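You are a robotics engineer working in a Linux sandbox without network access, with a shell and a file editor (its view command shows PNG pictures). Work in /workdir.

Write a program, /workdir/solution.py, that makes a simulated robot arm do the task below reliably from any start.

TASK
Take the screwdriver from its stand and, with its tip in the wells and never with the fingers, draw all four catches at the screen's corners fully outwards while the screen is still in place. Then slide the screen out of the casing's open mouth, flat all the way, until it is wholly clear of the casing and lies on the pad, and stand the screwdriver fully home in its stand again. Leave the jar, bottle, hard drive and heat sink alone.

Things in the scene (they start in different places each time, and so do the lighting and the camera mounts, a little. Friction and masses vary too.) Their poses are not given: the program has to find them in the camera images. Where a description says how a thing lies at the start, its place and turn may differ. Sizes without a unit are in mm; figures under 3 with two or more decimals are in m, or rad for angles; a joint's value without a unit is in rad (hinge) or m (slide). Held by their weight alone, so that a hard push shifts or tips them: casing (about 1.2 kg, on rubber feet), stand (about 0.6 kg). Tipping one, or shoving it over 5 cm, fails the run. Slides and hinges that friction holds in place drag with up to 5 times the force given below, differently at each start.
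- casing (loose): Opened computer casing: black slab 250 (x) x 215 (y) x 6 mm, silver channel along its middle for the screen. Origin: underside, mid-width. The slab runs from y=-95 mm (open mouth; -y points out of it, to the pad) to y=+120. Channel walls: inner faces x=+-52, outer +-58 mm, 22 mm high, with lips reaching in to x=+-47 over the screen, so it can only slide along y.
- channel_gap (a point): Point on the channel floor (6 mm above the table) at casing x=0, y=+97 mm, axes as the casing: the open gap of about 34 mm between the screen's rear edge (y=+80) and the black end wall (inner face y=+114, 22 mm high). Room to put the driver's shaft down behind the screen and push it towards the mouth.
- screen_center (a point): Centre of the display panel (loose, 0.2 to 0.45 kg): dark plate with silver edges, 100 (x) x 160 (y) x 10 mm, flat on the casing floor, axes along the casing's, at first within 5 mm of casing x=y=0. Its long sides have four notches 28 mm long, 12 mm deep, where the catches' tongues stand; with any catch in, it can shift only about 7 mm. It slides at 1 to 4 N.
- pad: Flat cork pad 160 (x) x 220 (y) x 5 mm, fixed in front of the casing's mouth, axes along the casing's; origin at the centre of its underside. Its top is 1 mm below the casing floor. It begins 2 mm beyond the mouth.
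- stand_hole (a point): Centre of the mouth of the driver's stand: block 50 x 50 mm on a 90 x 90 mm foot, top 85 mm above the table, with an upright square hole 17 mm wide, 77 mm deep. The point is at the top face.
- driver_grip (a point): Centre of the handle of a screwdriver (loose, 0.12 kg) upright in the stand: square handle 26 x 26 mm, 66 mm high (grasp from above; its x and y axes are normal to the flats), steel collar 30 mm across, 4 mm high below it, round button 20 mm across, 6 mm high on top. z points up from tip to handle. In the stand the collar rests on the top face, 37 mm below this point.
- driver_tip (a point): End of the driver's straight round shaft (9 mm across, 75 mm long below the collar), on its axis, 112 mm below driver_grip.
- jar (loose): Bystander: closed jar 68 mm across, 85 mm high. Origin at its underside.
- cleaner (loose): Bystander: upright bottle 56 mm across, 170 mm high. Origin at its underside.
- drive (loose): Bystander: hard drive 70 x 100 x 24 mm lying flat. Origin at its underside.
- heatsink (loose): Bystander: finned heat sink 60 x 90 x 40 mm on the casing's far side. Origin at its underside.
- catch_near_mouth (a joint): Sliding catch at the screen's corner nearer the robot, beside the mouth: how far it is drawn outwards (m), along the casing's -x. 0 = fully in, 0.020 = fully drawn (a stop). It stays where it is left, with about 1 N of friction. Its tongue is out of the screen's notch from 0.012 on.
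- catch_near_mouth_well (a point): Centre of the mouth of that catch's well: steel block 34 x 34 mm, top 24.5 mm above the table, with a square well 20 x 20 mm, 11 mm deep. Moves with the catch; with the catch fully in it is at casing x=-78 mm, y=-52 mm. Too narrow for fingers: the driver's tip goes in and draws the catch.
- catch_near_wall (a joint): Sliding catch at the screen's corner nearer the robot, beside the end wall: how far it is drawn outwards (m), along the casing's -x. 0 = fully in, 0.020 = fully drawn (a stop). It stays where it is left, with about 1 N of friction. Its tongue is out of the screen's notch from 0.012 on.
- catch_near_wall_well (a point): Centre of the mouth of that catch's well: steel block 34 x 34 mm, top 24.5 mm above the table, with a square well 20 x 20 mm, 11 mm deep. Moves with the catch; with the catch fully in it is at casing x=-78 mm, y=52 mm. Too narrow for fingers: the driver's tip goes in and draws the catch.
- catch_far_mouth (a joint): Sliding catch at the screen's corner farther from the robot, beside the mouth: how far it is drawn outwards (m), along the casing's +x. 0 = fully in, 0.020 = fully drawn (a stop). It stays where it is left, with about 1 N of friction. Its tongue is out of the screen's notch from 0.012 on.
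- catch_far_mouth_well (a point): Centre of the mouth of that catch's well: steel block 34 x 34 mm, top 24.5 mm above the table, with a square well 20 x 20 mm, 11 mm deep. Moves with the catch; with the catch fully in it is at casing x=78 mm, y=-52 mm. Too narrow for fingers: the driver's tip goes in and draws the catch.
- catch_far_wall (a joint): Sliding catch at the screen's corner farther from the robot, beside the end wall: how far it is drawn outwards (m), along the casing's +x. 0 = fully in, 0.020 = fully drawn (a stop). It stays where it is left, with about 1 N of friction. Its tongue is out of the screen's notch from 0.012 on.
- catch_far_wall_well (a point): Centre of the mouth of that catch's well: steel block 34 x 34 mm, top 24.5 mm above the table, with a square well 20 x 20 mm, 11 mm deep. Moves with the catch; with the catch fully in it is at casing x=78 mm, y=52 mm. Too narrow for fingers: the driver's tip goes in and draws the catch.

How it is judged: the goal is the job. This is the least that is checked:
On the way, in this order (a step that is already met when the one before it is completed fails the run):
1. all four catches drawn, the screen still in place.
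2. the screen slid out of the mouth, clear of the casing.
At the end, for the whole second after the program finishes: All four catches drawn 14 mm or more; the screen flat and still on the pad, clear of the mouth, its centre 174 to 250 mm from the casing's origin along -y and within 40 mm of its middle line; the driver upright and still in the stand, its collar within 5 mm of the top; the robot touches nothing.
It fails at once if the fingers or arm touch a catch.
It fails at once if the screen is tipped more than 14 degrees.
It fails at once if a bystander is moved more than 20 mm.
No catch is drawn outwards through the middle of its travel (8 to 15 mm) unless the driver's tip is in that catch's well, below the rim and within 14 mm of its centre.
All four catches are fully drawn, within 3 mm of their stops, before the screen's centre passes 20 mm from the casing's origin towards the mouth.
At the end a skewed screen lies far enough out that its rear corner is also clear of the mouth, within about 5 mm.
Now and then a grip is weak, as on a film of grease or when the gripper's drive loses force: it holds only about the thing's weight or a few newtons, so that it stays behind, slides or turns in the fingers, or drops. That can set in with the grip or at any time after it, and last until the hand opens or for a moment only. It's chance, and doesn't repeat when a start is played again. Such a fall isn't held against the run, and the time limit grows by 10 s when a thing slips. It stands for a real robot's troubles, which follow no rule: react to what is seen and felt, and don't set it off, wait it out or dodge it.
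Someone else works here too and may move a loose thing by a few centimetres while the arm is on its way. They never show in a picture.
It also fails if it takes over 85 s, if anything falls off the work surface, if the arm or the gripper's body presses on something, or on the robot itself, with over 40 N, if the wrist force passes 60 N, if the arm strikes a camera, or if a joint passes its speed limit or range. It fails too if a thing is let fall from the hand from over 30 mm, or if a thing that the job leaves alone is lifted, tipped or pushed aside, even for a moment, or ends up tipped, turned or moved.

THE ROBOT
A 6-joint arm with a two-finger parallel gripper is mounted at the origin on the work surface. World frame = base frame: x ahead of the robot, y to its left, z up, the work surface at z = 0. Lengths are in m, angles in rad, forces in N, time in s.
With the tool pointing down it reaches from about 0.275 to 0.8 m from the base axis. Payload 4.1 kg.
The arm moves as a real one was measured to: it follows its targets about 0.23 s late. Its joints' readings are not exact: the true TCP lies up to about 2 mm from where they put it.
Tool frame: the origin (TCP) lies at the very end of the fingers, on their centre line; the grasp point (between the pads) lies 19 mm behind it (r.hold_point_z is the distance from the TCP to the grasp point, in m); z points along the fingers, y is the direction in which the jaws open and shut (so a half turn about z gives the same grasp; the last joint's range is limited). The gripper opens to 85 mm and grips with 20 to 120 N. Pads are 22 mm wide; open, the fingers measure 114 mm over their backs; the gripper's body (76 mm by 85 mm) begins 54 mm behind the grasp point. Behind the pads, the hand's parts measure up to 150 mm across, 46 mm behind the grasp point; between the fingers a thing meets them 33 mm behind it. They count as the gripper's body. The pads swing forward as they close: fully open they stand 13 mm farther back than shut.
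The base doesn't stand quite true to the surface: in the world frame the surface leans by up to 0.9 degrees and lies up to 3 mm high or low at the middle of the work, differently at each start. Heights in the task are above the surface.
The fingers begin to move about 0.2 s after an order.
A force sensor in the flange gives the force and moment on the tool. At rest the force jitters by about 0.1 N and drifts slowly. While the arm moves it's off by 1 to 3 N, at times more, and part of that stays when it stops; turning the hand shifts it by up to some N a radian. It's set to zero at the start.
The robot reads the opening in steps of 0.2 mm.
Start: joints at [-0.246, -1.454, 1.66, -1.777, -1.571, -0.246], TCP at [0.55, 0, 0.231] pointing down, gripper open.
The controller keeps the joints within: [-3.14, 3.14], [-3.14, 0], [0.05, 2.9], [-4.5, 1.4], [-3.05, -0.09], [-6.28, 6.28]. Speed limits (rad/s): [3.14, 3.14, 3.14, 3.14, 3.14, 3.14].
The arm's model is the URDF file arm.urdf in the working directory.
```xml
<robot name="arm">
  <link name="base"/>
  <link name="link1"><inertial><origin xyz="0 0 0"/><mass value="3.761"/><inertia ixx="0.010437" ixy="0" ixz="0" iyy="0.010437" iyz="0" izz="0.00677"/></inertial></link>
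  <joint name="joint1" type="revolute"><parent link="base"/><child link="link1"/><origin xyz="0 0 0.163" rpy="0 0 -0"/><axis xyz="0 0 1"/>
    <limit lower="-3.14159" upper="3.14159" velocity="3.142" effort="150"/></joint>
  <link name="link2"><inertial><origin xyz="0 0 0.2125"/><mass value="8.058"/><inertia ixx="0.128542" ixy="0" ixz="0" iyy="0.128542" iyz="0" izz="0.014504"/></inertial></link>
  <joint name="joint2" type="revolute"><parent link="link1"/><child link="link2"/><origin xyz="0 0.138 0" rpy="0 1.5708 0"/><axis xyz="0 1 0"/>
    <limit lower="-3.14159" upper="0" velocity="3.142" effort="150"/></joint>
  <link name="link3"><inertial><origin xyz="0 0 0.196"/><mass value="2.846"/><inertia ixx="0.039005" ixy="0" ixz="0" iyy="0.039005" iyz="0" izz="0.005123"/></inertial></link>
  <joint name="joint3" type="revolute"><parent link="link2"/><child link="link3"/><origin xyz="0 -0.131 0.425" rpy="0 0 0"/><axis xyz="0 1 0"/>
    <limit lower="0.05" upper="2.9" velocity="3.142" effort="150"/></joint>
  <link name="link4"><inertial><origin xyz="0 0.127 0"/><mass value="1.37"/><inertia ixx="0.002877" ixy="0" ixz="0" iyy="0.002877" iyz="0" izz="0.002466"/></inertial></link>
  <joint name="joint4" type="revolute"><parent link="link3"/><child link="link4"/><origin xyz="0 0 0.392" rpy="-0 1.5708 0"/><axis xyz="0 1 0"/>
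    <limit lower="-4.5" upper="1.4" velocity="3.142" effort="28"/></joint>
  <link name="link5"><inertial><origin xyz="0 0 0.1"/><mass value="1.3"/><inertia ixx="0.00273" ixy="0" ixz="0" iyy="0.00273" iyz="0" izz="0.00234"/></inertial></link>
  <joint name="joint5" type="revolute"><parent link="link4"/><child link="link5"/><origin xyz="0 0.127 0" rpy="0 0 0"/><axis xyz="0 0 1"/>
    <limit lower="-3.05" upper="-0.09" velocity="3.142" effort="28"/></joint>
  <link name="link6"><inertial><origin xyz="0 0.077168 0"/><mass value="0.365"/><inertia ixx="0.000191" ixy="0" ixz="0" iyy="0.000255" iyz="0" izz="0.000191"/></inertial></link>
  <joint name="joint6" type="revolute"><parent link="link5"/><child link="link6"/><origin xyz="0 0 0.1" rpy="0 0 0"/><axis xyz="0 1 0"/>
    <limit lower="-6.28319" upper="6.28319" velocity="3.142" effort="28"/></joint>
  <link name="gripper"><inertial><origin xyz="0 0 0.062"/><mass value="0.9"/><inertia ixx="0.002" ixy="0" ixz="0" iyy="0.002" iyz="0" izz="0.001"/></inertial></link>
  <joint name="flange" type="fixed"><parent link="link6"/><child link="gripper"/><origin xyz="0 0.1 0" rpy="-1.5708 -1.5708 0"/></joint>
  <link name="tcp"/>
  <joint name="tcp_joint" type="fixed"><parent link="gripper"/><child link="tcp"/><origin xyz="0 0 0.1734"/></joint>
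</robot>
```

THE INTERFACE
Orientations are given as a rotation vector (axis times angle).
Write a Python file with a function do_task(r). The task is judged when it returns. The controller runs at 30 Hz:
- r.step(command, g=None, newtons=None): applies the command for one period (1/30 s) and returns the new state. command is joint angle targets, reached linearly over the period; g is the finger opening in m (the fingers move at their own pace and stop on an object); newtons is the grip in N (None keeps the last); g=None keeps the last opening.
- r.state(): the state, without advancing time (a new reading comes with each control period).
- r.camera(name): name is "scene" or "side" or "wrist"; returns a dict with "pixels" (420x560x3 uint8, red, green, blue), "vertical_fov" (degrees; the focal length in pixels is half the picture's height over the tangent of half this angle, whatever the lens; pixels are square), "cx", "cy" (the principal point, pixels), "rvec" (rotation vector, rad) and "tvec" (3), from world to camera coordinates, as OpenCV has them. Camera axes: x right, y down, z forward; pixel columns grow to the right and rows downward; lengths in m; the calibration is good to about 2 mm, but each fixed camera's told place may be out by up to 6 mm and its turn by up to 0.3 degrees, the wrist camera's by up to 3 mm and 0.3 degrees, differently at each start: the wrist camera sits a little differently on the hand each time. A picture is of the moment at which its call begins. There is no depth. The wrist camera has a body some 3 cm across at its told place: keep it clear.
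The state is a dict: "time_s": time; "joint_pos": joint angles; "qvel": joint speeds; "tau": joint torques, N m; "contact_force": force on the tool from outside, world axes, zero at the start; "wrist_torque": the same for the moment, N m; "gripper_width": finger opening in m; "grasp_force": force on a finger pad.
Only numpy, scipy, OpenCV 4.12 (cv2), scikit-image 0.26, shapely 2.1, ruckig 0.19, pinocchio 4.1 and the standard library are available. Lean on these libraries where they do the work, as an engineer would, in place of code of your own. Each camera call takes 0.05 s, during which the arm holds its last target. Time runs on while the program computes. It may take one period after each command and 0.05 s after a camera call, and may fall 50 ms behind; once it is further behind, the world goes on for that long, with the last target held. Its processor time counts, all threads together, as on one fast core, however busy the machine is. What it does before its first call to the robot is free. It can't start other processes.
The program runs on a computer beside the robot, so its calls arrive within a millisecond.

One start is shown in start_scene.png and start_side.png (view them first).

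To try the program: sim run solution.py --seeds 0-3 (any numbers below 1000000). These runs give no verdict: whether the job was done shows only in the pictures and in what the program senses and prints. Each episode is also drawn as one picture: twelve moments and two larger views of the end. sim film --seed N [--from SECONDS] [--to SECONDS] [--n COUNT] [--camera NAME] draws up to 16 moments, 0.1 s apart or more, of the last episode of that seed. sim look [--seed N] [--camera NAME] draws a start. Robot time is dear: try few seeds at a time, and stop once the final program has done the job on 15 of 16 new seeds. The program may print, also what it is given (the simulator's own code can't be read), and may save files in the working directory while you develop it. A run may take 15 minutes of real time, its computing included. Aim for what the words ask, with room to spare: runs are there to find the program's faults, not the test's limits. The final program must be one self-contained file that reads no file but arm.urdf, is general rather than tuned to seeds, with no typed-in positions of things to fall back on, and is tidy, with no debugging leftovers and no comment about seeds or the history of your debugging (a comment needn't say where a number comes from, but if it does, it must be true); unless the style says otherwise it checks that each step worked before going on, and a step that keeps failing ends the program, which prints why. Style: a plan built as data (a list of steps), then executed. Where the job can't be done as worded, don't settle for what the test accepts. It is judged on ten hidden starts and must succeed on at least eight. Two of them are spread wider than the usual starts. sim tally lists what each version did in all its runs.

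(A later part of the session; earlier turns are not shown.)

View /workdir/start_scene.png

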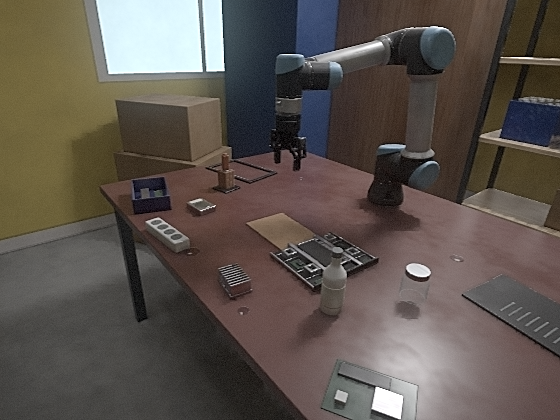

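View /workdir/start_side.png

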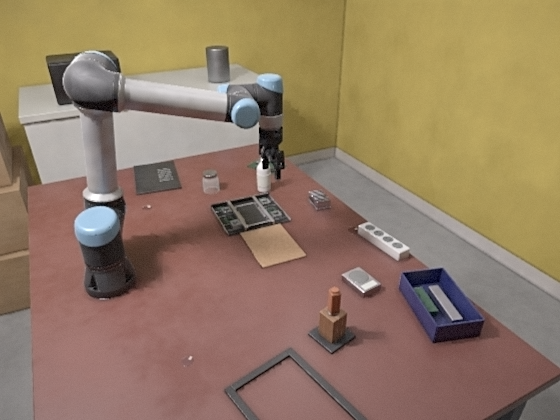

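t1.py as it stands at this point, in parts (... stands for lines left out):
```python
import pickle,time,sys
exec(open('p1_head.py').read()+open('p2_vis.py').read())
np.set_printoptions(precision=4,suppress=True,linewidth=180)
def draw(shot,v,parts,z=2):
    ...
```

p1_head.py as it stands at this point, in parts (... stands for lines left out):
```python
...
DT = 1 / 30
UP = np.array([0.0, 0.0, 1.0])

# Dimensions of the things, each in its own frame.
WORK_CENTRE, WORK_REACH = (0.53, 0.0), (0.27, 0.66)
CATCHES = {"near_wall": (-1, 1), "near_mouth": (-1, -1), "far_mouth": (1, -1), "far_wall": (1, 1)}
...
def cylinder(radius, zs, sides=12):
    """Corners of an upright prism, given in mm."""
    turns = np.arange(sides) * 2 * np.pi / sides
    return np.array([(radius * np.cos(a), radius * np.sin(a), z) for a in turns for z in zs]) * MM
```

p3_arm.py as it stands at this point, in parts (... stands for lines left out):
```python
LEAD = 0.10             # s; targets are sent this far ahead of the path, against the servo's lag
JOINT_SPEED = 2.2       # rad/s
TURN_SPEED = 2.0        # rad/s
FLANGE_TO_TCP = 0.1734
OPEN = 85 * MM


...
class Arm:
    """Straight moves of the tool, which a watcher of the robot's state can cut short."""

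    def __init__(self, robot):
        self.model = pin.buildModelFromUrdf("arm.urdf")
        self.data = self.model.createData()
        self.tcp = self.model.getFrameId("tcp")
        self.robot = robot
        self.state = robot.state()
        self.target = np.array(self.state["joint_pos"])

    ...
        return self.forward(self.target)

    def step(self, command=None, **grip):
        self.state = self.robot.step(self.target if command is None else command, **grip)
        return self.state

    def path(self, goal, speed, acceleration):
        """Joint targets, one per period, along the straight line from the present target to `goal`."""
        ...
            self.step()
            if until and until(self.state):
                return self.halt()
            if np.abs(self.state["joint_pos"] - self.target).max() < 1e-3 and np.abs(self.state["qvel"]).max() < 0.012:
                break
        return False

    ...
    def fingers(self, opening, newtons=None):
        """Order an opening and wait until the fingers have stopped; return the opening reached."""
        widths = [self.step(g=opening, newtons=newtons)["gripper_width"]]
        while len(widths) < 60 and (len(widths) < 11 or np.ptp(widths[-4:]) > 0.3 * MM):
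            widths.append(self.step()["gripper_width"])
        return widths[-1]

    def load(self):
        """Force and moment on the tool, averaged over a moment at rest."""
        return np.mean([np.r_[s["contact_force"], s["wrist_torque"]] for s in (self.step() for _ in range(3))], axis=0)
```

```bash
cd /workdir; python - <<'E'
s=open('p1_head.py').read()
a=s.index('# Dimensions');b=s.index('# ------')
s=s[:a]+'''# The part of the table that is searched: the arm's reach in front of it.
WORK_CENTRE, WORK_REACH = (0.53, 0.0), (0.27, 0.66)

# Dimensions of the things, each in its own frame.
CATCHES = {"near_wall": (-1, 1), "near_mouth": (-1, -1), "far_mouth": (1, -1), "far_wall": (1, 1)}
WELL_X, WELL_Y, WELL_RIM, WELL_FLOOR, WELL_HALF = 78 * MM, 52 * MM, 24.5 * MM, 13.5 * MM, 10 * MM
CATCH_TRAVEL = 20 * MM
CHANNEL_FLOOR, END_WALL, SCREEN_HALF = 6 * MM, 114 * MM, 80 * MM
STAND_TOP = 85 * MM
SHAFT_RADIUS, SHAFT_LENGTH = 4.5 * MM, 75 * MM


class StepFailed(Exception):
    """A step did not have its effect."""


class Slipped(StepFailed):
    """The driver is no longer held as it was."""


'''+s[b:]
s+='''
def rounded_box(half, radius):
    """Points on the rounded corners of a box, given in mm."""
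    ways = np.array([(1, 0, 0), (0, 1, 0), (0, 0, 1), (1, 1, 0), (1, 0, 1), (0, 1, 1)], float)
    corner = np.array(half) - radius + radius * ways / np.linalg.norm(ways, axis=1, keepdims=True)
    return np.vstack([corner * signs for signs in box((-1, 1), (-1, 1), (-1, 1))])

'''
s=s.replace("for z in zs]) * MM\n\n\ndef rounded","for z in zs]) * MM\n\n\ndef rounded")
open('p1_head.py','w').write(s)
E
cat > p2_vis.py <<'E'

# ---------------------------------------------------------------- pictures

LIGHT, RED, ORANGE = range(3)                   # channels: brightness, red - green, green - blue
BRIGHT, GREY, WOODEN, HANDLE_HUE = range(4)     # cues, see View.cues

# A convex part of a thing. `sign` says whether `channel` is higher (+1) or lower (-1) inside its
# outline than outside, or either (0). A solid part hides the parts listed after it.
Part = namedtuple("Part", "name points channel sign solid", defaults=(False,))
Edges = namedtuple("Edges", "start end share normal target weight part")
Fit = namedtuple("Fit", "values support")


class View:
    """One picture and the camera that took it."""

    def __init__(self, shot):
        red, green, blue = cv2.split(cv2.GaussianBlur(shot["pixels"].astype(np.float32), (0, 0), 0.7))
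        self.image = cv2.merge([0.3 * red + 0.59 * green + 0.11 * blue + 8,
                                cv2.GaussianBlur(red - green, (0, 0), 0.8),
                                cv2.GaussianBlur(green - blue, (0, 0), 0.8)])
        self.size = np.array(red.shape[::-1])
        focal = self.size[1] / 2 / np.tan(shot["vertical_fov"] * DEG / 2)
        self.lens = np.array([[focal, 0, shot["cx"]], [0, focal, shot["cy"]], [0, 0, 1]])
        self.told = frame(shot["tvec"], shot["rvec"])
        self.matrix = self.lens @ self.told[:3]
        self.clear = np.ones(red.shape, np.uint8)

    def correct(self, mount):
        """Apply a shift and a turn to the camera's told pose."""
        self.matrix = self.lens @ (frame(mount[:3], mount[3:]) @ self.told)[:3]

    def project(self, points):
        h = apply(self.matrix, points)
        return h[:, :2] / np.maximum(h[:, 2:], 1e-3)

    def outline(self, points, scale=1.0):
        return cv2.convexHull((self.project(points) * scale).round().astype(np.int32))

    def hide(self, points, mask=None):
        """Ignore the pixels that a convex body covers."""
        mask, outline = self.clear if mask is None else mask, self.outline(points)
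        cv2.fillConvexPoly(mask, outline, 0)
        cv2.polylines(mask, [outline], True, 0, 5)

    def cues(self):
        """Four pictures, from 0 to 1: brighter than its surroundings, grey, wood or cork, the handle's hue."""
        light, red, orange = cv2.split(self.image)
        light, red, orange = np.log(light), red / light, orange / light
        table = np.c_[red[::6, ::6].ravel(), orange[::6, ::6].ravel()]
        table = table[table[:, 0] - table[:, 1] > 0.1]
        table_red, table_orange = map(float, np.median(table, axis=0) if len(table) > 50 else (0.3, 0.05))
        cues = [(light - cv2.blur(light, (41, 41))) / 0.4, 1.5 - 2 * red / table_red,
                (orange - table_orange - 0.02) / 0.08,
                np.minimum((orange - table_orange - 0.02) / 0.05, (red - 1.5 * orange) / 0.08)]
        return [np.clip(cue, 0, 1) * self.clear for cue in cues]


def sample(image, u, v):
    return cv2.remap(image, u.astype(np.float32), v.astype(np.float32), cv2.INTER_LINEAR)


def search(views, pattern, centre, reach, step, yaws):
    """Try a pattern all over a patch of the table; return (score, x, y, yaw) for each place, best first.

    The pattern is a list of (points, cue, weight); a score sums the weighted means of the cues.
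    """
    xs, ys = (c + step * np.arange(-round(r / step), round(r / step) + 1) for c, r in zip(centre, reach))
    grid = np.array([g.ravel() for g in np.meshgrid(xs, ys)]).T
    scores = np.zeros((len(yaws), len(grid)))
    for view in views:
        cues = view.cues()
        shifts = (view.matrix[:, :2] @ grid.T).astype(np.float32)[:, :, None]
        for score, yaw in zip(scores, yaws):
            to_image = view.matrix @ frame(rotvec=(0, 0, yaw))
            for points, cue, weight in pattern:
                u, v, w = shifts + apply(to_image, points).T.astype(np.float32)[:, None, :]
                score += weight * sample(cues[cue], u / w, v / w).mean(axis=1) / len(views)
    found = np.c_[scores.max(axis=0), grid, np.asarray(yaws)[scores.argmax(axis=0)]]
    return found[np.argsort(-found[:, 0])]


def outline_points(view, parts, margin, spacing=5):
    """Points along the parts' visible outlines: two corners each, the share of the way between, the part."""
    clear, first, rows = view.clear.copy(), 0, []
    for number, part in enumerate(parts):
        pixels = view.project(part.points)
        start = cv2.convexHull(pixels.astype(np.float32), returnPoints=False).ravel()
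        end = np.roll(start, -1)
        counts = np.minimum(np.linalg.norm(pixels[end] - pixels[start], axis=1) / spacing + 0.4, 80).astype(int)
        share = np.concatenate([(np.arange(n) + 0.5) / max(n, 1) for n in counts])
        start, end = np.repeat(start, counts), np.repeat(end, counts)
        at = view.project(part.points[start] + share[:, None] * (part.points[end] - part.points[start]))
        seen = np.all((at > margin) & (at < view.size - margin - 1), axis=1)
        seen[seen] = clear[at[seen, 1].astype(int), at[seen, 0].astype(int)] > 0
        rows.append(np.c_[start + first, end + first, np.full(len(at), number), share][seen])
        first += len(pixels)
        if part.solid:
            view.hide(part.points, clear)
    rows = np.vstack(rows)
    if len(rows) == 0:
        raise StepFailed(f"the {parts[0].name} is out of view")
    return *rows[:, :3].astype(int).T, rows[:, 3:]


def find_edges(view, parts, reach):
    """Look for the picture's edges up to `reach` pixels to either side of the parts' outlines."""
    start, end, number, share = outline_points(view, parts, reach + 3)
    points = np.vstack([part.points for part in parts])
    channel, sign = np.array([(part.channel, part.sign) for part in parts])[number].T
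    at = view.project(points[start] + share * (points[end] - points[start]))
    along = view.project(points[end]) - view.project(points[start])
    along /= np.linalg.norm(along, axis=1, keepdims=True)
    inward = np.c_[-along[:, 1], along[:, 0]]
    offsets, rows = np.arange(-reach - 1.5, reach + 1.6, 0.5), np.arange(len(at))
    line = at[:, None] + offsets[:, None] * inward[:, None]
    profile = sum(sample(view.image, *np.moveaxis(line + side * along[:, None], 2, 0)) for side in (-1.5, 0, 1.5))
    profile = profile[rows, :, channel] / profile[:, :, LIGHT].max(axis=1, keepdims=True)
    rise, offsets = profile[:, 4:] - profile[:, :-4], offsets[2:-2]
    rise = np.where(sign[:, None] == 0, np.abs(rise), rise * sign[:, None])
    peaks = rise[:, 1:-1] * (rise[:, 1:-1] >= rise[:, :-2]) * (rise[:, 1:-1] > rise[:, 2:])
    best = np.argmax(peaks * np.exp(-0.5 * (offsets[1:-1] / reach) ** 2), axis=1) + 1
    left, top, right = (rise[rows, best + k] for k in (-1, 0, 1))
    offset = offsets[best] + 0.25 * np.clip((right - left) / np.maximum(2 * top - left - right, 1e-6), -1, 1)
    weight = np.clip(peaks[rows, best - 1] / np.where(channel == LIGHT, 0.1, 0.025) - 0.3, 0, 1)
    return Edges(start, end, share, inward, at + offset[:, None] * inward, weight, number)


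def fit(views, model, guess, spread, reaches=(6, 3, 2)):
    """Adjust a model's values until its outlines lie on the pictures' edges.

    `spread` says how far each value is likely to be from its guess (0 holds it). The result's
    `support` is, for each name of a part, the share of its outline that lies on an edge.
    """
    guess, spread = np.array(guess, float), np.array(spread, float)
    free = np.diag(spread)[:, spread > 0]

    def misses(x):
        points = np.vstack([part.points for part in model(guess + free @ x)])
        return np.concatenate([
            ((view.project(points[e.start] + e.share * (points[e.end] - points[e.start])) - e.target)
             * e.normal).sum(axis=1) for view, e in zip(views, edges)])

    def residuals(x):
        miss = misses(x) / scale
        return np.r_[weight * np.sign(miss) * np.sqrt(np.log1p(miss ** 2)) * scale, x]

    x = np.zeros(free.shape[1])
    for reach in reaches:
        parts = model(guess + free @ x)
        edges = [find_edges(view, parts, reach) for view in views]
        weight, scale = np.concatenate([e.weight for e in edges]), reach / 3
        x = least_squares(residuals, x, max_nfev=5, ftol=1e-3).x
    hits = (np.abs(misses(x)) < 1.2) * weight
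    names = np.array([part.name for part in parts])[np.concatenate([e.part for e in edges])]
    support = {part.name: hits[names == part.name].sum() / max((names == part.name).sum(), 8) for part in parts}
    return Fit(guess + free @ x, support)


def best_fit(views, model, guesses, spread, names, reaches=(6, 3, 2)):
    """Fit from each guess and keep the fit that best supports the named parts."""
    return max((fit(views, model, guess, spread, reaches) for guess in guesses),
               key=lambda found: sum(found.support[name] for name in names))


def scan(view, model, values, index, choices, name):
    """The choice for one of a model's values that puts the named part on the most edges."""
    def score(choice):
        trial = np.array(values)
        trial[index] = choice
        return find_edges(view, [part for part in model(trial) if part.name == name], 2).weight.mean()
    return max(choices, key=score)


# ---------------------------------------------------------------- the things' shapes

RAILS = [box((47 * s, 58 * s), (-95, 114), [22]) for s in (-1, 1)]
WELL_BLOCK, WELL_MOUTH = box((-17, 17), (-17, 17), [24.5]), box((-10, 10), (-10, 10), [24.5])
SCREEN_GLASS = box((-38, 38), (-74, 74), [16])
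SCREEN_ENDS = [box((-38, 38), (74 * s, 80 * s), [16]) for s in (-1, 1)]
STAND_FOOT, STAND_BLOCK = box((-45, 45), (-45, 45), (0, 8)), box((-25, 25), (-25, 25), (8, 85))
STAND_HOLE = box((-8.5, 8.5), (-8.5, 8.5), [85])
# The driver's frame has its origin at the tip and z towards the handle.
HANDLE_CENTRE = 112 * MM
SHAFT, COLLAR, BUTTON = cylinder(4.5, (0, 75)), cylinder(15, (75, 79), 16), cylinder(10, (145, 151))
HANDLE = rounded_box((13, 13, 33), 4) + HANDLE_CENTRE * UP

span = np.linspace
CASING_FAR = [
    (box(span(-68, 68, 4), span(-305, -109, 5), [5]), WOODEN, 1),
    (np.vstack([box((-95, 95), span(-305, -109, 5), [0]), box(span(-68, 68, 4), (-335, -70), [5])]), WOODEN, -1),
    (box(span(-110, 110, 5), span(-80, 105, 4), [12]), GREY, 1)]
CASING_CLOSE = [
    (box((-52.5, 52.5), span(-90, 109, 12), [22]), BRIGHT, 1),
    (box((-52.5, 52.5), (-103, 121), [22]), BRIGHT, -0.3),
    (np.vstack([box((-30, 30), span(-60, 60, 5), [16]), box((-40, 40, -65, 65), (95, 105), [6]),
                box((-68, 68), (-15, 0, 15), [6])]), BRIGHT, -1),
    (box((-105, -95, -85, 85, 95, 105), (-65.5, -38.5, 38.5, 65.5), [24.5]), BRIGHT, 0.7)]
STAND_FAR = [
    (np.vstack([box((-10, 10), (-10, 10), (35, 55, 75)), box([0], [0], span(95, 140, 6))]), WOODEN, 1),
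    (cylinder(85, [0]), WOODEN, -1),
    (box([0], [0], (170, 185)), WOODEN, -0.3)]
STAND_CLOSE = [
    (box((-19, 0, 19), (-19, 19), [85]), WOODEN, 1),
    (np.vstack([box((-38, 38), span(-38, 38, 5), [8]), box(span(-19, 19, 3), (-38, 38), [8])]), GREY, 1),
    (np.vstack([box((-54, 54), span(-38, 38, 5), [0]), box(span(-38, 38, 5), (-54, 54), [0])]), GREY, -0.7),
    (cylinder(70, [0]), WOODEN, -0.5)]
HANDLE_LYING = [
    (box(span(-27, 27, 5), (-8, 0, 8), [28]), HANDLE_HUE, 1),
    (np.vstack([box(span(-27, 27, 4), (-24, 24), [22]), box((-48, 48), (-8, 8), [22])]), HANDLE_HUE, -1)]

# The casing's values: its pose (see `placed`), how far each catch is drawn, the screen's x, y and yaw.
DRAWN = {name: 6 + number for number, name in enumerate(CATCHES)}
SCREEN_X, SCREEN_Y, SCREEN_YAW = 10, 11, 12


def well(casing, name, height=0.0):
    """The middle of a catch's well, in the casing's frame."""
    side, end = CATCHES[name]
    return np.array([side * (WELL_X + casing[DRAWN[name]]), end * WELL_Y, height])


def screen_frame(casing):
    return frame((casing[SCREEN_X], casing[SCREEN_Y], 0), (0, 0, casing[SCREEN_YAW]))


def casing_model(p):
    T = placed(p)
    parts = [Part("rails", apply(T, rail), LIGHT, 1) for rail in RAILS]
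    for name in CATCHES:
        parts += [Part(name, apply(T, WELL_BLOCK + well(p, name)), LIGHT, 1),
                  Part(name, apply(T, WELL_MOUTH + well(p, name)), LIGHT, -1)]
    screen = T @ screen_frame(p)
    return parts + [Part("screen", apply(screen, SCREEN_GLASS), LIGHT, -1),
                    *(Part("screen", apply(screen, end), LIGHT, 1) for end in SCREEN_ENDS)]


def empty_stand_model(p):
    T = placed(p)
    block = apply(T, STAND_BLOCK)
    return [Part("hole", apply(T, STAND_HOLE), LIGHT, -1), Part("block shading", block, LIGHT, 0),
            Part("block", block, ORANGE, 1, True), Part("foot", apply(T, STAND_FOOT), RED, -1)]


def standing_driver(p):
    """The driver's frame, from the stand's pose followed by the driver's x, y and yaw in the stand."""
    return placed(p) @ frame((p[6], p[7], STAND_TOP - SHAFT_LENGTH), (0, 0, p[8]))


def full_stand_model(p):
    T = standing_driver(p)
    handle = apply(T, HANDLE)
    return [Part("button", apply(T, BUTTON[1::2]), LIGHT, 0), Part("handle", handle, LIGHT, 0),
            Part("handle", handle, ORANGE, 1, True), *empty_stand_model(p)[1:]]


def driver_parts(T):
    handle, button = apply(T, HANDLE), apply(T, BUTTON)
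    return [Part("handle", handle, RED, 1), Part("handle", handle, LIGHT, 0, True),
            Part("button", button, RED, 1), Part("button", button, LIGHT, 0, True),
            Part("collar", apply(T, COLLAR), LIGHT, 0, True), Part("shaft", apply(T, SHAFT), LIGHT, 0)]


def lying_driver(p):
    """The driver's frame, from the handle's centre, the yaw towards its button, its slope and its roll."""
    return (frame(p[:3], (0, 0, p[3])) @ frame(rotvec=(0, np.pi / 2 - p[4], 0))
            @ frame(-HANDLE_CENTRE * UP, (0, 0, p[5])))


def obstacles(casing, stand):
    """Boxes that fingers must keep out of: (frame, half width, half length, height), margins included."""
    T = placed(casing)
    screen, side = T @ screen_frame(casing), (-1, 1)
    boxes = [(T @ frame((0, 0.0125, 0)), 127, 110, 13), (T @ frame((0, -0.207, 0)), 82, 112, 8),
             (T @ frame((0, 0.117, 0)), 127, 5, 24), (screen, 52, 82, 18),
             (placed(stand), 47, 47, 11), (placed(stand), 29, 29, 90)]
    boxes += [(T @ frame((0.0525 * s, 0.0095, 0)), 8, 107, 24) for s in side]
    boxes += [(T @ frame((0.123 * s, 0.0095, 0)), 5, 107, 19) for s in side]
    for name, (s, end) in CATCHES.items():
        boxes += [(T @ frame(well(casing, name)), 21, 21, 28), (T @ frame((0.058 * s, WELL_Y * end, 0)), 26, 12, 21)]
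    return [(where, x * MM, y * MM, z * MM) for where, x, y, z in boxes]

E
python - <<'E'
s=open('/workdir/p3_arm.py').read()
s=s.replace('''FLANGE_TO_TCP = 0.1734
OPEN = 85 * MM
''','''FLANGE_TO_TCP = 0.1734
''')
s=s.replace('''        self.state = self.robot.step(self.target if command is None else command, **grip)
''','''        self.state = self.robot.step(self.target if command is None else command, **grip)
        self.observer(self.state)
''').replace("def __init__(self, robot):","def __init__(self, robot, observer):").replace("        self.robot = robot\n","        self.robot, self.observer = robot, observer\n")
a=s.index('    def load(self)')
s=s[:a]+'''    def load(self):
        """Force and moment on the tool, averaged over a moment at rest."""
        states = [self.state, self.step(), self.step()]
        return [np.mean([state[key] for state in states], axis=0) for key in ("contact_force", "wrist_torque")]

'''
s=s.replace('''            if np.abs(self.state["joint_pos"] - self.target).max() < 1e-3 and np.abs(self.state["qvel"]).max() < 0.012:
                break''','''            behind = np.abs(self.state["joint_pos"] - self.target).max()
            if behind < 1.2e-3 and np.abs(self.state["qvel"]).max() < 0.015:
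                break''')
s=s.replace("np.ptp(widths[-4:])","np.ptp(widths[-3:])")
open('/workdir/p3_arm.py','w').write(s)
E
cat > p4_job.py <<'E'

# ---------------------------------------------------------------- the job

OPEN = 85 * MM
GRIP = 80.0                 # N
GRASP_HEIGHT = 122 * MM     # above the tip; any lower and the button would meet the hand
CLEARANCE = 0.19            # what is carried across the table passes above the bottle
HOVER = WELL_RIM + 10 * MM  # height of the tip between the wells
FLOAT = 4 * MM              # height of the tip above a floor while it pulls or pushes
TOUCH = 4.0                 # N
FULLY_DRAWN = 18.5 * MM
SCREEN_GOAL = -205 * MM
PICK_TILT = 35 * DEG        # the hand leans this far over the handle of a lying driver
PICK_OPENING = 42 * MM
FINGERS = box((-11, 0, 11), (-35, -28, -21, -13, 13, 21, 28, 35), (0, -10, -20, -35))

# How the driver lies in the hand: x, y and z of its grasp place, then roll and pitch, all 0 when true.
GRIP_SPREAD = (3 * MM, 2 * MM, 3 * MM, 0.005, 0.03)
CASING_SPREAD = (0.01, 0.01, 4 * MM, 0.01, 0.01, 0.05, *[4 * MM] * 4, 2 * MM, 5 * MM, 0.01)
MOUNT_SPREAD = (2 * MM,) * 3 + (0.003,) * 3
STAND_SPREAD = (0.01, 0.01, 3 * MM, 0.003, 0.003, 0.2, 1.5 * MM, 1.5 * MM, 0.3)


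class Job:
    """What is known about the scene, and the skills that the plan's steps use."""

    def __init__(self, robot):
        self.robot = robot
        self.arm = Arm(robot, self.feel)
        self.mount = np.zeros(6)        # correction to the wrist camera's told pose
        self.casing = np.zeros(13)      # see casing_model
        self.stand = np.zeros(9)        # see standing_driver
        self.casing_lost = False
        self.grip = None                # how the driver lies in the hand; None when it is not held
        self.first_grip = np.zeros(5)   # how it lay when the fingers closed
        self.grip_bias = np.zeros(5)    # what the camera sees of a true grip
        self.weak = False               # the grip has given way since the fingers closed
        self.in_stand = True
        self.last_held = None           # joint angles at which the driver was last felt

    # ------------------------------------------------------------ frames

    def in_hand(self, grip):
        """The driver's frame in the tool's."""
        return (frame(grip[:3] - self.robot.hold_point_z * UP, (grip[3], grip[4], 0))
                @ frame(rotvec=(np.pi, 0, 0)) @ frame(-GRASP_HEIGHT * UP))

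    def tool_for(self, driver, grip=None):
        return driver @ np.linalg.inv(self.in_hand(self.grip if grip is None else grip))

    def upright(self, tip, yaw):
        """The frame of a driver that stands square on the table, which leans as the casing does."""
        return placed([*tip, *self.casing[3:5], yaw])

    def tip(self):
        return (self.arm.pose @ self.in_hand(self.grip))[:3, 3]

    def tip_in_casing(self):
        return apply(np.linalg.inv(placed(self.casing)), self.tip())

    def table_height(self, x, y):
        T = placed(self.casing)
        return T[2, 3] - T[:2, 2] @ ((x, y) - T[:2, 3]) / T[2, 2]

    def over_casing(self):
        x, y, _ = self.tip_in_casing()
        return abs(x) < 0.125 and -0.2 < y < 0.12

    # ------------------------------------------------------------ seeing and feeling

    def fixed_views(self):
        return [View(self.robot.camera(name)) for name in ("scene", "side")]

    def wrist_view(self):
        """A corrected picture from the wrist, with the fingers masked."""
        view = View(self.robot.camera("wrist"))
        view.correct(self.mount)
        half = self.arm.state["gripper_width"] / 2 / MM
        back = 13 * (2 * half * MM / OPEN) ** 2
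        for s in (-1, 1):
            view.hide(apply(self.arm.pose, box((-11, 11), (s * half, s * (half + 8)), (-38 - back, -back))))
            view.hide(apply(self.arm.pose, box((-19, 19), (s * (half + 1), s * 70), (-75, -36 - back))))
        return view

    def feel(self, state):
        """Called with every new state: note a grip that gives way, and where the driver was last held."""
        if self.grip is not None:
            if state["gripper_width"] > 20 * MM:
                self.last_held = np.array(state["joint_pos"])
            if state["grasp_force"] < GRIP / 3 or not 22 * MM < state["gripper_width"] < 29 * MM:
                self.weak = True

    def fit_grip(self, view, guesses, spread=GRIP_SPREAD):
        tool = self.arm.pose
        return best_fit([view], lambda grip: driver_parts(tool @ self.in_hand(grip)), guesses, spread,
                        ("handle", "button", "collar", "shaft"), (8, 4, 2))

    def measure_grip(self):
        """Find the driver in the hand, however far it has slid or turned."""
        view, tool, scale = self.wrist_view(), self.arm.pose, 0.25
        gain = cv2.resize(view.cues()[HANDLE_HUE] - 0.4 * view.clear, None, fx=scale, fy=scale).astype(np.float32)
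        body = np.vstack([HANDLE[::2], BUTTON[1::4]])

        def overlap(grip):
            outline = view.outline(apply(tool @ self.in_hand(grip), body), scale)
            return (cv2.fillConvexPoly(np.zeros_like(gain), outline, 1) * gain).sum()

        expected = self.grip + self.grip_bias
        trials = [expected + (x * MM, 0, z * MM, 0, pitch * DEG)
                  for x in range(-12, 13, 4) for z in range(-10, 41, 5) for pitch in range(-36, 37, 6)]
        guesses = [expected, *sorted(trials, key=overlap)[-8:]]
        found = self.fit_grip(view, guesses, (6 * MM, 2 * MM, 6 * MM, 0.02, 0.1))
        if found.support["handle"] < 0.3:
            raise StepFailed("the driver cannot be made out in the hand")
        self.grip = found.values - self.grip_bias

    def tip_shift(self, grip, other):
        """How far apart two grips put the tip: sideways and lengthways."""
        shift = (np.linalg.inv(self.in_hand(other)) @ self.in_hand(grip))[:3, 3]
        return np.hypot(*shift[:2]), abs(shift[2])

    def look(self):
        """A picture from the wrist; a driver in the hand is checked for slip and masked."""
        if self.grip is None:
            return self.wrist_view()
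        if self.weak:
            raise Slipped("the grip gave way")
        view = self.wrist_view()
        found = self.fit_grip(view, [self.first_grip + self.grip_bias])
        grip = found.values - self.grip_bias
        sideways, lengthways = self.tip_shift(grip, self.first_grip)
        if found.support["handle"] < 0.35 or sideways > 3.5 * MM or lengthways > 5 * MM:
            self.weak = True
            raise Slipped("the driver has moved in the fingers")
        self.grip = (self.grip + grip) / 2
        for body in (HANDLE, BUTTON, COLLAR, SHAFT):
            view.hide(apply(self.arm.pose @ self.in_hand(found.values), body))
        return view

    def spot_casing(self, view):
        """Find the casing in a wrist picture from high up, within some centimetres of where it was."""
        yaws = self.casing[5] + np.arange(-20, 21, 2.5) * DEG
        self.casing[[0, 1, 5]] = search([view], CASING_CLOSE, self.casing[:2], (0.07, 0.07), 4 * MM, yaws)[0, 1:]

    def see_casing(self, view, names):
        """Refit the casing's pose, and the places of the named catches or "screen", from one picture."""
        spread = np.array([5 * MM, 5 * MM, 1 * MM, 0.001, 0.001, 0.02] + [0.0] * 7)
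        self.casing_lost = True
        guess = fit([view], casing_model, self.casing, spread, (8, 4)).values
        for name in names:
            if name == "screen":
                index, choices = SCREEN_Y, guess[SCREEN_Y] + np.arange(-16, 17, 2) * MM
                spread[SCREEN_X:] = 5 * MM, 3 * MM, 0.05
            else:
                index, choices = DRAWN[name], np.arange(0, 21, 2) * MM
                spread[index] = 3 * MM
            guess[index] = scan(view, casing_model, guess, index, choices, name)
        found = fit([view], casing_model, guess, spread, (4, 2))
        for name in ("rails", *names):
            if found.support[name] < 0.5:
                raise StepFailed(f"the casing is not as expected ({name})")
        self.casing, self.casing_lost = found.values, False

    def see_stand(self, view, full, reach=0.07):
        """Find the stand near where it was; return whether it is seen with the driver in it."""
        _, x, y, yaw = search([view], STAND_CLOSE, self.stand[:2], (reach, reach), 4 * MM,
                              np.arange(0, 90, 7.5) * DEG)[0]
        guess = np.array([x, y, self.table_height(x, y), *self.casing[3:5], yaw, 0, 0, 0])
        found = fit([view], empty_stand_model, guess, (*STAND_SPREAD[:6], 0, 0, 0))
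        empty = found.support["hole"] > 0.6
        if full and not empty:
            guesses = [np.r_[found.values[:8], turn * DEG] for turn in range(0, 90, 18)]
            found = best_fit([view], full_stand_model, guesses, STAND_SPREAD, ("handle",))
        if found.support["block"] + found.support["foot"] < 0.9 or not (full or empty):
            raise StepFailed("the stand is not seen where it was expected")
        self.stand = found.values
        return not empty

    # ------------------------------------------------------------ moving

    def move(self, goal, until=None, **options):
        """A move that ends in Slipped if the grip gives way. Return True if `until` stopped it."""
        if self.weak:
            return self.arm.move(goal, until=until, **options)
        stopped = self.arm.move(goal, until=lambda state: self.weak or (until and until(state)), **options)
        if self.weak:
            raise Slipped("the grip gave way")
        return stopped

    def shift(self, by, **options):
        return self.move(frame(by) @ self.arm.aim, **options)

    def travel(self, goal):
        """Cross the table to `goal`, above everything on it."""
        def lifted(pose):
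            lowest = pose[2, 3] if self.grip is None else min(pose[2, 3], (pose @ self.in_hand(self.grip))[2, 3])
            return frame(max(CLEARANCE - lowest, 0) * UP) @ pose

        if np.linalg.norm(goal[:2, 3] - self.arm.aim[:2, 3]) > 0.03:
            self.move(lifted(self.arm.aim), speed=0.3, settle=False)
            self.arm.move(lifted(goal), settle=False)
        self.arm.move(goal, speed=0.3)

    def pressing(self, newtons=TOUCH):
        """A watcher for something pushing the tool up, or the tip sideways, harder than it does now."""
        force, moment = self.arm.load()
        return lambda state: (state["contact_force"][2] - force[2] > newtons
                              or np.linalg.norm(state["wrist_torque"] - moment) > 0.2 * newtons)

    def resistance(self, way):
        """A gauge for the force against the tip's going `way`, from the moment, which is the steadier reading."""
        lever = self.tip() - apply(self.arm.pose, -FLANGE_TO_TCP * UP)
        _, moment = self.arm.load()
        return lambda state: -np.cross(state["wrist_torque"] - moment, lever) @ way / (lever @ lever)

    def lower(self, goal):
        """Lower the tool towards `goal`, where a touch is expected; return how far above it that came."""
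        touched = self.pressing()
        if not (self.move(frame(3 * MM * UP) @ goal, speed=0.028, until=touched, settle=False)
                or self.move(frame(-6 * MM * UP) @ goal, speed=0.013, until=touched)):
            self.weak = True
            raise Slipped("the driver met nothing firm")
        return self.arm.aim[2, 3] - goal[2, 3]

    def at_casing(self, point, turn):
        """The tool's pose that puts the tip at a point of the casing."""
        return self.tool_for(self.upright(apply(placed(self.casing), point), self.casing[5] + turn))

    def overlook_casing(self, turn, centre=0.0, names=(*CATCHES, "screen")):
        """Carry the driver high above the casing and find it afresh."""
        self.travel(self.at_casing((0, centre, CLEARANCE), turn))
        view = self.look()
        self.spot_casing(view)
        self.see_casing(view, names)

    def hover(self, place, turn, name):
        """Bring the tip just above `place()`, a point of the casing, seeing the named part from there."""
        if self.casing_lost or not self.over_casing():
            self.overlook_casing(turn, names=[name] if name in CATCHES else list(CATCHES))
        rise = HOVER - self.tip_in_casing()[2]
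        if rise > 3 * MM:
            self.shift(rise * UP, speed=0.1, settle=False)
        self.move(self.at_casing((*place()[:2], HOVER), turn), speed=0.25, acceleration=1.0)
        self.see_casing(self.look(), [name])
        goal = self.at_casing((*place()[:2], HOVER), turn)
        if np.linalg.norm(goal[:2, 3] - self.arm.aim[:2, 3]) > 2 * MM:
            self.move(goal, speed=0.1)

    def set_tip(self, point, turn):
        """Lower the tip until it touches the floor at a point of the casing, and float it just above."""
        early = self.lower(self.at_casing(point, turn))
        if early > 5.5 * MM:
            self.shift(8 * MM * UP, speed=0.1)
            raise StepFailed(f"the tip landed {early / MM:.0f} mm above the floor")
        self.shift((FLOAT + 0.5 * MM) * UP, speed=0.05)

    def withdraw(self, way):
        """Take the tip off what it has pushed `way`, and up."""
        self.shift(-4 * MM * way, speed=0.05, settle=False)
        self.shift((HOVER - self.tip_in_casing()[2]) * UP, speed=0.15)

    # ------------------------------------------------------------ getting hold of the driver

    def close_on(self, grip):
        """Close the fingers on the handle, which is expected to lie in them as `grip` says."""
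        width = self.arm.fingers(0.0, GRIP)
        if not 23 * MM < width < 28 * MM:
            self.arm.fingers(OPEN if self.in_stand else PICK_OPENING)
            raise StepFailed(f"the fingers closed to {width / MM:.0f} mm, not on the handle's flats")
        self.grip, self.first_grip, self.weak = grip, grip, False
        self.in_stand, self.last_held = False, self.arm.target

    def let_go(self, opening=OPEN):
        self.grip, self.weak = None, False
        self.arm.fingers(opening)

    def take_from_stand(self):
        def grasp(above):
            driver = standing_driver(self.stand)
            yaw = heading(self.arm.aim) + wrap(heading(driver) - heading(self.arm.aim), np.pi / 2)
            yaw -= np.pi / 2 * np.sign(yaw) * (abs(yaw) > 100 * DEG)
            place = apply(driver, HANDLE_CENTRE * UP) - HANDLE_CENTRE * placed(self.casing)[:3, 2]
            return frame(above * UP) @ self.tool_for(self.upright(place, yaw), np.zeros(5))

        if self.arm.state["gripper_width"] < OPEN - 5 * MM:
            self.let_go()
        self.travel(pointing_down((*self.stand[:2], 0.23), 0.0))
        if not self.see_stand(self.look(), full=True):
            self.in_stand = False
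            raise StepFailed("the stand is empty")
        for _ in range(4):
            self.arm.move(grasp(62 * MM))
            self.see_stand(self.look(), full=True, reach=0.05)
            if np.linalg.norm(grasp(62 * MM)[:3, 3] - self.arm.aim[:3, 3]) < 6 * MM:
                break
        if self.arm.move(grasp(0), speed=0.12, until=self.pressing(8)):
            self.arm.shift(0.04 * UP)
            raise StepFailed("the fingers met something on the way down")
        true = np.zeros(5)
        self.close_on(true)
        found = self.fit_grip(self.wrist_view(), [true])
        sideways, lengthways = self.tip_shift(found.values, true)
        if found.support["handle"] < 0.35 or sideways > 5 * MM or lengthways > 8 * MM:
            self.let_go()
            self.in_stand = True
            raise StepFailed("the driver is not true in the fingers")
        self.grip_bias = found.values
        self.shift(0.045 * placed(self.casing)[:3, 2], speed=0.2)
        self.look()

    def enter_stand(self):
        """Bring the tip from above into the stand's hole; return the driver's yaw."""
        aslant = self.grip[4] > 30 * DEG
        outward = np.arctan2(self.stand[1], self.stand[0])
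        yaw = outward + np.pi if aslant else 0.0
        if aslant:
            # The hand will lean towards the robot's base. The stand is seen beside the slanting driver.
            beside = apply(frame(self.stand[:3], (0, 0, outward)), (0, 0.08, 0.27))
            self.travel(pointing_down(beside, yaw))
        else:
            self.travel(self.tool_for(self.upright((*self.stand[:2], CLEARANCE), yaw)))
        self.see_stand(self.look_in_any_grip(), full=False)

        def above(height, offset=(0, 0)):
            hole = apply(placed(self.stand), (STAND_TOP + height) * UP)
            return self.tool_for(self.upright(hole, yaw) @ frame((*offset, 0)))

        if aslant:
            self.arm.move(above(0.08))
        self.arm.move(above(20 * MM), speed=0.25)
        view = self.look_in_any_grip()
        if not aslant:
            self.see_stand(view, full=False, reach=0.05)
        for offset in np.array([(0, 0), (5, 0), (-5, 0), (0, 5), (0, -5)]) * MM:
            self.move(above(7 * MM, offset), speed=0.1)
            if not self.move(above(-10 * MM, offset), speed=0.025, until=self.pressing(), settle=False):
                return yaw
            self.shift(6 * MM * UP, speed=0.1)
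            self.look_in_any_grip()
        raise StepFailed("the tip does not find the stand's hole")

    def look_in_any_grip(self):
        """Like `look`, but a driver that has slipped is measured where it now lies."""
        if not self.weak:
            return self.look()
        if self.arm.state["gripper_width"] < 20 * MM:
            raise Slipped("the driver has dropped")
        self.measure_grip()
        view = self.wrist_view()
        for body in (HANDLE, BUTTON, COLLAR, SHAFT):
            view.hide(apply(self.arm.pose @ self.in_hand(self.grip + self.grip_bias), body))
        return view

    def put_in_stand(self):
        """Stand the driver fully home, let go, and lift the hand clear."""
        def tip_in_stand():
            return apply(np.linalg.inv(placed(self.stand)), self.tip())

        if np.hypot(*tip_in_stand()[:2]) > 9 * MM or tip_in_stand()[2] > STAND_TOP - 3 * MM:
            self.enter_stand()
        self.arm.settle()
        axis = placed(self.stand)[:3, 2]
        home = frame((STAND_TOP - SHAFT_LENGTH - tip_in_stand()[2]) * axis) @ self.arm.aim
        touched = self.pressing()
        if home[2, 3] + 10 * MM < self.arm.aim[2, 3]:
            self.arm.move(frame(10 * MM * axis) @ home, speed=0.07, until=touched)
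        # In a weak grip the driver has slid home by itself, and the hand feels no stop.
        self.arm.move(frame(-5 * MM * axis) @ home, speed=0.018, until=touched)
        if self.arm.aim[2, 3] - home[2, 3] > 12 * MM and not self.weak:
            self.shift(0.03 * axis, speed=0.05)
            raise StepFailed("the driver sticks in the stand")
        self.let_go()
        self.in_stand = True
        self.arm.shift(0.085 * UP, speed=0.3, settle=False)

    def regrip(self):
        """Rest the driver's tip on what is below it, and open and close the fingers once."""
        driver = self.arm.pose @ self.in_hand(self.grip)
        height = self.tip_in_casing()[2]
        # Leaning a little on one pad keeps it from toppling while the fingers are open.
        leaning = self.upright(driver[:3, 3], heading(driver)) @ frame(rotvec=(3 * DEG, 0, 0))
        self.arm.move(frame(min(HOVER - height, 0) * UP) @ self.tool_for(leaning), speed=0.2, acceleration=0.5)
        depth = min(height, HOVER) - CHANNEL_FLOOR + max(self.grip[2], 0) + 3 * MM
        self.arm.shift(-depth * UP, speed=0.025, until=self.pressing(6))
        self.arm.shift(1 * MM * UP, settle=False)
        self.measure_grip()
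        grip, self.grip = self.grip, None
        for _ in range(5):
            self.arm.step(g=38 * MM)
        self.close_on(grip)
        self.measure_grip()
        self.first_grip = self.grip
        self.shift(max(HOVER - self.tip_in_casing()[2], 5 * MM) * UP, speed=0.1)
        self.look()

    def find_fallen(self):
        """Look for the dropped driver; return its frame, or None if it has fallen back into the stand."""
        def handle_in(views, centre, reach):
            for view in views:
                view.hide(apply(placed(self.stand), STAND_BLOCK))
            return search(views, HANDLE_LYING, centre, reach, 7 * MM, np.arange(0, 180, 15) * DEG)[0]

        def view_from(x, y, z):
            radius = np.hypot(x, y)
            x, y = np.array([x, y]) * np.clip(radius, 0.33, 0.75) / radius
            self.travel(pointing_down((x, y, z), np.arctan2(y, x)))
            return self.look()

        place = self.arm.forward(self.last_held)[:2, 3]
        if np.linalg.norm(place - self.stand[:2]) < 0.04:
            if self.see_stand(view_from(*self.stand[:2], 0.23), full=True):
                return None
        score, x, y, yaw = handle_in([view_from(*place, 0.36)], place, (0.25, 0.25))
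        if score < 0.5:
            score, x, y, yaw = handle_in(self.fixed_views(), WORK_CENTRE, (0.35, 0.7))
            score, x, y, yaw = handle_in([view_from(x, y, 0.36)], (x, y), (0.25, 0.25))
        if score < 0.35:
            raise StepFailed("the fallen driver is nowhere to be seen")
        across = 0.06 * np.array([-y, x]) / np.hypot(x, y)
        views = [view_from(*((x, y) + s * across), 0.195) for s in (-1, 1)]
        _, x, y, yaw = handle_in(views, (x, y), (0.03, 0.03))
        guesses = [(x, y, self.table_height(x, y) + height * MM, yaw + turn, 0, roll * DEG)
                   for height in (14, 32) for turn in (0, np.pi) for roll in (0, 30, 60)]
        found = best_fit(views, lambda p: driver_parts(lying_driver(p)), guesses,
                         (0.01, 0.01, 0.01, 0.2, 0.15, 0.3), ("handle", "button", "collar", "shaft"), (10, 5, 2))
        if found.support["handle"] < 0.35:
            raise StepFailed("the fallen driver cannot be made out")
        return lying_driver(np.r_[found.values[:5], 0])

    def fallen_grip(self, driver):
        """The deepest grip on a lying driver's handle that keeps the fingers off everything else."""
        boxes = obstacles(self.casing, self.stand)

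        def is_free(grip):
            points = apply(self.tool_for(driver, grip), FINGERS)
            if min(z - self.table_height(x, y) for x, y, z in points) < 3 * MM:
                return False
            for where, half_x, half_y, top in boxes:
                x, y, z = apply(np.linalg.inv(where), points).T
                if np.any((np.abs(x) < half_x) & (np.abs(y) < half_y) & (z < top)):
                    return False
            return True

        pitch = np.pi / 2 - PICK_TILT
        for shallow in range(4, 25, 2):
            for along in (-10, -2, -18, 6, -24, 12):
                offset = apply(frame(rotvec=(0, pitch, 0)), (-shallow * MM, 0, along * MM))
                grip = np.r_[offset, 0, pitch]
                if is_free(grip):
                    return grip
        raise StepFailed("the fallen driver lies where the fingers would touch the casing or the stand")

    def pick_up(self):
        """Find the dropped driver, pick it up aslant and stand it in the stand."""
        self.grip, self.weak = None, False
        self.arm.shift(max(CLEARANCE - self.arm.aim[2, 3], 0) * UP, speed=0.3, settle=False)
        self.arm.step(g=OPEN)
        driver = self.find_fallen()
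        if driver is None:
            self.in_stand = True
            return
        driver = driver @ frame(rotvec=(0, 0, np.pi))
        grip = self.fallen_grip(driver)
        goal = self.tool_for(driver, grip)
        self.arm.step(g=PICK_OPENING)
        self.arm.move(frame((CLEARANCE - goal[2, 3]) * UP) @ goal, settle=False)
        self.arm.move(frame(25 * MM * UP) @ goal, speed=0.25)
        if self.arm.move(goal, speed=0.03, until=self.pressing(5)):
            self.arm.shift(2 * MM * UP)
        self.close_on(grip)
        self.shift(0.06 * UP, speed=0.15)
        self.measure_grip()
        self.first_grip = self.grip
        self.put_in_stand()

    def hold_driver(self):
        """Do whatever it takes to have the driver firmly and nearly truly in the hand."""
        if self.grip is not None and self.weak and self.arm.state["gripper_width"] > 20 * MM:
            self.measure_grip()
            if self.over_casing():
                self.regrip()
            else:
                self.put_in_stand()
        if self.grip is not None and not self.weak and np.any(np.abs(self.grip) > (0.008, 1, 0.012, 1, 0.25)):
            self.put_in_stand()
        if not self.in_stand and (self.grip is None or self.weak):
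            self.pick_up()
        if self.in_stand:
            self.take_from_stand()

    # ------------------------------------------------------------ the plan's steps

    def survey(self):
        """Find the casing and the stand roughly, in the fixed cameras."""
        views = self.fixed_views()
        score, *self.casing[[0, 1, 5]] = search(views, CASING_FAR, WORK_CENTRE, (0.22, 0.4), 16 * MM,
                                                np.arange(-80, 81, 8) * DEG)[0]
        if score < 0.7:
            raise StepFailed("no casing with its pad is seen")
        places = search(views, STAND_FAR, WORK_CENTRE, WORK_REACH, 8 * MM, [0.0])
        x, y, _ = apply(np.linalg.inv(placed(self.casing)), np.c_[places[:, 1:3], np.zeros(len(places))]).T
        score, *self.stand[:2], _ = places[(np.abs(x) > 0.11) | (y < -0.34) | (y > 0.14)][0]
        if score < 0.25:
            raise StepFailed("no stand is seen")

    def calibrate(self):
        """See the casing twice, the hand turned between, which fixes its pose and the camera's mount."""
        views, self.mount = [], np.zeros(6)
        for height, turn in ((0.28, 0.0), (0.2, np.pi / 2)):
            self.arm.move(pointing_down((*self.casing[:2], height), self.casing[5] + turn))
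            views.append(self.look())
            self.spot_casing(views[-1])

        def model(values):
            for view in views:
                view.correct(values[13:])
            return casing_model(values)

        guess = np.r_[self.casing[:6], [2 * MM] * 4, np.zeros(9)]
        found = fit(views, model, guess, CASING_SPREAD + MOUNT_SPREAD, (10, 5, 3, 2))
        if found.support["rails"] < 0.7 or np.mean([found.support[name] for name in CATCHES]) < 0.6:
            raise StepFailed("the two views of the casing disagree")
        self.casing, self.mount = found.values[:13], found.values[13:]

    def draw_catch(self, name):
        """Put the tip in a catch's well and draw it to its stop, the jaws in line with the pull."""
        turn, index, side = np.pi / 2, DRAWN[name], CATCHES[name][0]
        self.hover(lambda: well(self.casing, name), turn, name)
        if self.casing[index] > FULLY_DRAWN:
            return
        self.set_tip(well(self.casing, name, WELL_FLOOR), turn)
        self.look()
        way = side * placed(self.casing)[:3, 0]
        resistance, drags = self.resistance(way), [0.0]
        stop = frame((CATCH_TRAVEL - self.casing[index] + WELL_HALF - SHAFT_RADIUS) * way) @ self.arm.aim

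        def jammed(state):
            drags.append(resistance(state))
            return drags[-1] > 10

        try:
            # The casing slides easily, so the pull ends as soon as the force rises above the catch's drag.
            if not self.move(frame(-3 * MM * way) @ stop, speed=0.03, until=jammed, settle=False):
                drag = np.median(drags[-5:])
                self.move(frame(3.5 * MM * way) @ stop, speed=0.01, until=lambda state: resistance(state) > drag + 2)
        finally:
            pulled = side * self.tip_in_casing()[0] - WELL_X - WELL_HALF + SHAFT_RADIUS
            self.casing[index] = np.clip(pulled, self.casing[index], CATCH_TRAVEL)
        self.withdraw(way)
        self.see_casing(self.look(), [name])
        if self.casing[index] < FULLY_DRAWN:
            raise StepFailed(f"the catch is drawn only {self.casing[index] / MM:.1f} mm")

    def check_catches(self):
        """See all four catches at their stops, drawing again any that is not, before the screen is moved."""
        self.move(self.at_casing((0, 0.01, 0.11), 0.0), speed=0.3)
        self.see_casing(self.look(), [*CATCHES, "screen"])
        for name in CATCHES:
            if self.casing[DRAWN[name]] < FULLY_DRAWN:
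                self.draw_catch(name)

    def push_screen(self):
        """Put the tip behind the screen and push it out onto the pad, the jaws in line with the push."""
        def behind():
            point = apply(screen_frame(self.casing), (0, SCREEN_HALF + SHAFT_RADIUS + 8 * MM, CHANNEL_FLOOR))
            return np.minimum(point, (1, END_WALL - SHAFT_RADIUS - 6 * MM, 1))

        if self.casing[SCREEN_Y] > SCREEN_GOAL + 15 * MM:
            self.hover(behind, 0.0, "screen")
            self.set_tip(behind(), 0.0)
            self.look()
            way = -placed(self.casing)[:3, 1]
            resistance = self.resistance(way)
            length = behind()[1] - (SCREEN_GOAL + SCREEN_HALF + SHAFT_RADIUS)
            try:
                self.shift(10 * MM * way, speed=0.03, until=lambda state: resistance(state) > 9, settle=False)
                self.shift((length - 10 * MM) * way, speed=0.075, acceleration=0.3,
                           until=lambda state: resistance(state) > 9)
            finally:
                pushed = self.tip_in_casing()[1] - SCREEN_HALF - SHAFT_RADIUS
                self.casing[SCREEN_Y] = min(self.casing[SCREEN_Y], pushed)
            self.withdraw(way)
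        self.overlook_casing(0.0, centre=-0.12)
        x, y, yaw = self.casing[SCREEN_X:]
        if abs(y - SCREEN_GOAL) > 20 * MM or abs(x) > 25 * MM or abs(yaw) > 15 * DEG:
            raise StepFailed(f"the screen lies at x = {x / MM:.0f}, y = {y / MM:.0f} mm, turned {yaw / DEG:.0f} deg")

    def stand_driver(self):
        """Put the driver back and see that it stands home."""
        if not self.in_stand:
            if self.grip is None or self.arm.state["gripper_width"] < 20 * MM:
                self.pick_up()
            else:
                if self.weak:
                    self.measure_grip()
                    if self.over_casing():
                        self.regrip()
                self.put_in_stand()
        self.arm.move(pointing_down((*self.stand[:2], 0.2), heading(self.arm.aim)))
        if not self.see_stand(self.look(), full=True):
            self.in_stand = False
            raise StepFailed("the driver is not in the stand")


# ---------------------------------------------------------------- the plan

Step = namedtuple("Step", "title action arguments needs_driver")

PLAN = [
    Step("find the casing and the stand", Job.survey, (), False),
    Step("measure the casing", Job.calibrate, (), False),
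    Step("take the driver", Job.hold_driver, (), False),
    *(Step(f"draw catch {name}", Job.draw_catch, (name,), True) for name in CATCHES),
    Step("check the catches", Job.check_catches, (), True),
    Step("push the screen onto the pad", Job.push_screen, (), True),
    Step("stand the driver home", Job.stand_driver, (), False),
]
ATTEMPTS = 5


def do_task(r):
    job = Job(r)
    for step in PLAN:
        for _ in range(ATTEMPTS):
            try:
                if step.needs_driver:
                    job.hold_driver()
                step.action(job, *step.arguments)
                break
            except StepFailed as trouble:
                print(f"{job.arm.state['time_s']:.1f} s, {step.title}: {trouble}")
        else:
            print(f"Stopped: could not {step.title} in {ATTEMPTS} attempts.")
            return
    drawn = ", ".join(f"{job.casing[index] / MM:.1f}" for index in DRAWN.values())
    print(f"Done: catches drawn {drawn} mm; screen at x = {job.casing[SCREEN_X] / MM:.0f}, "
          f"y = {job.casing[SCREEN_Y] / MM:.0f} mm; driver in its stand.")
E
cat > build.sh <<'E'
cat p1_head.py p2_vis.py p3_arm.py p4_job.py > solution.py
cat solution.py harness.py > dev.py
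E
cat > harness.py <<'E'

import pickle,os,sys,traceback
np.set_printoptions(precision=3,suppress=True,linewidth=200)
class Rec:
    def __init__(s,r):s.r=r;s.log=[];s.shots=[];s.hold_point_z=r.hold_point_z;s.notes=[];s.t=0
    def state(s):return s.r.state()
    def step(s,q,**k):
        x=s.r.step(q,**k);s.log.append((sys._getframe(3).f_code.co_name,x,q));s.t=x['time_s'];return x
    def camera(s,n):
        x=s.r.state();k=s.r.camera(n);s.shots.append((s.t,n,x,k));return k
REC=[None]
_fit=fit
def fit(views,model,*a,**k):
    F=_fit(views,model,*a,**k);r=REC[0]
    fr=sys._getframe(1);names=[]
    while fr and len(names)<5:
        if fr.f_code.co_name[0]!='<' and fr.f_code.co_name!='best_fit':names.append(fr.f_code.co_name)
        fr=fr.f_back
    r.notes.append((r.t,len(r.shots)-1,names,F,[p.points for p in model(F.values)],views[-1].matrix));return F
_lower=Job.lower
def lower(s,g):
    e=_lower(s,g);print('  touch %.1f'%(e*1e3),end='');return e
Job.lower=lower
_do=do_task
def do_task(r):
    REC[0]=r=Rec(r)
    if os.path.exists('inject.py'):exec(open('inject.py').read(),globals())
    try:_do(r)
    except Exception:traceback.print_exc(file=sys.stdout)
    finally:
        f=f'data/run{len(os.listdir("data"))}.pkl';print(f)
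        pickle.dump((r.log,r.shots,[(t,i,n,tuple(F),p,m) for t,i,n,F,p,m in r.notes]),open(f,'wb'))
E
sh build.sh; sim run dev.py --seeds 8
```

```text
seed 8: ran (38.22 s, 0.52 s of it while the program computed)
  peaks (forces smoothed over 0.04 s; joint_speed as a share of its limit): {'wrist_N': 18.84, 'joint_speed': 0.63}
  printed:
      touch -3.5  touch -3.3  touch -2.6  touch -3.135.3 s, check the catches: the casing is not as expected (near_mouth)
    35.7 s, check the catches: the casing is not as expected (near_mouth)
    36.0 s, check the catches: the casing is not as expected (near_mouth)
    36.2 s, check the catches: the casing is not as expected (near_mouth)
    36.7 s, check the catches: the casing is not as expected (near_mouth)
    Stopped: could not check the catches in 5 attempts.
    data/run7.pkl
seed 8 drawn, picture: /workdir/pics/film_8_8.png
1 run
```

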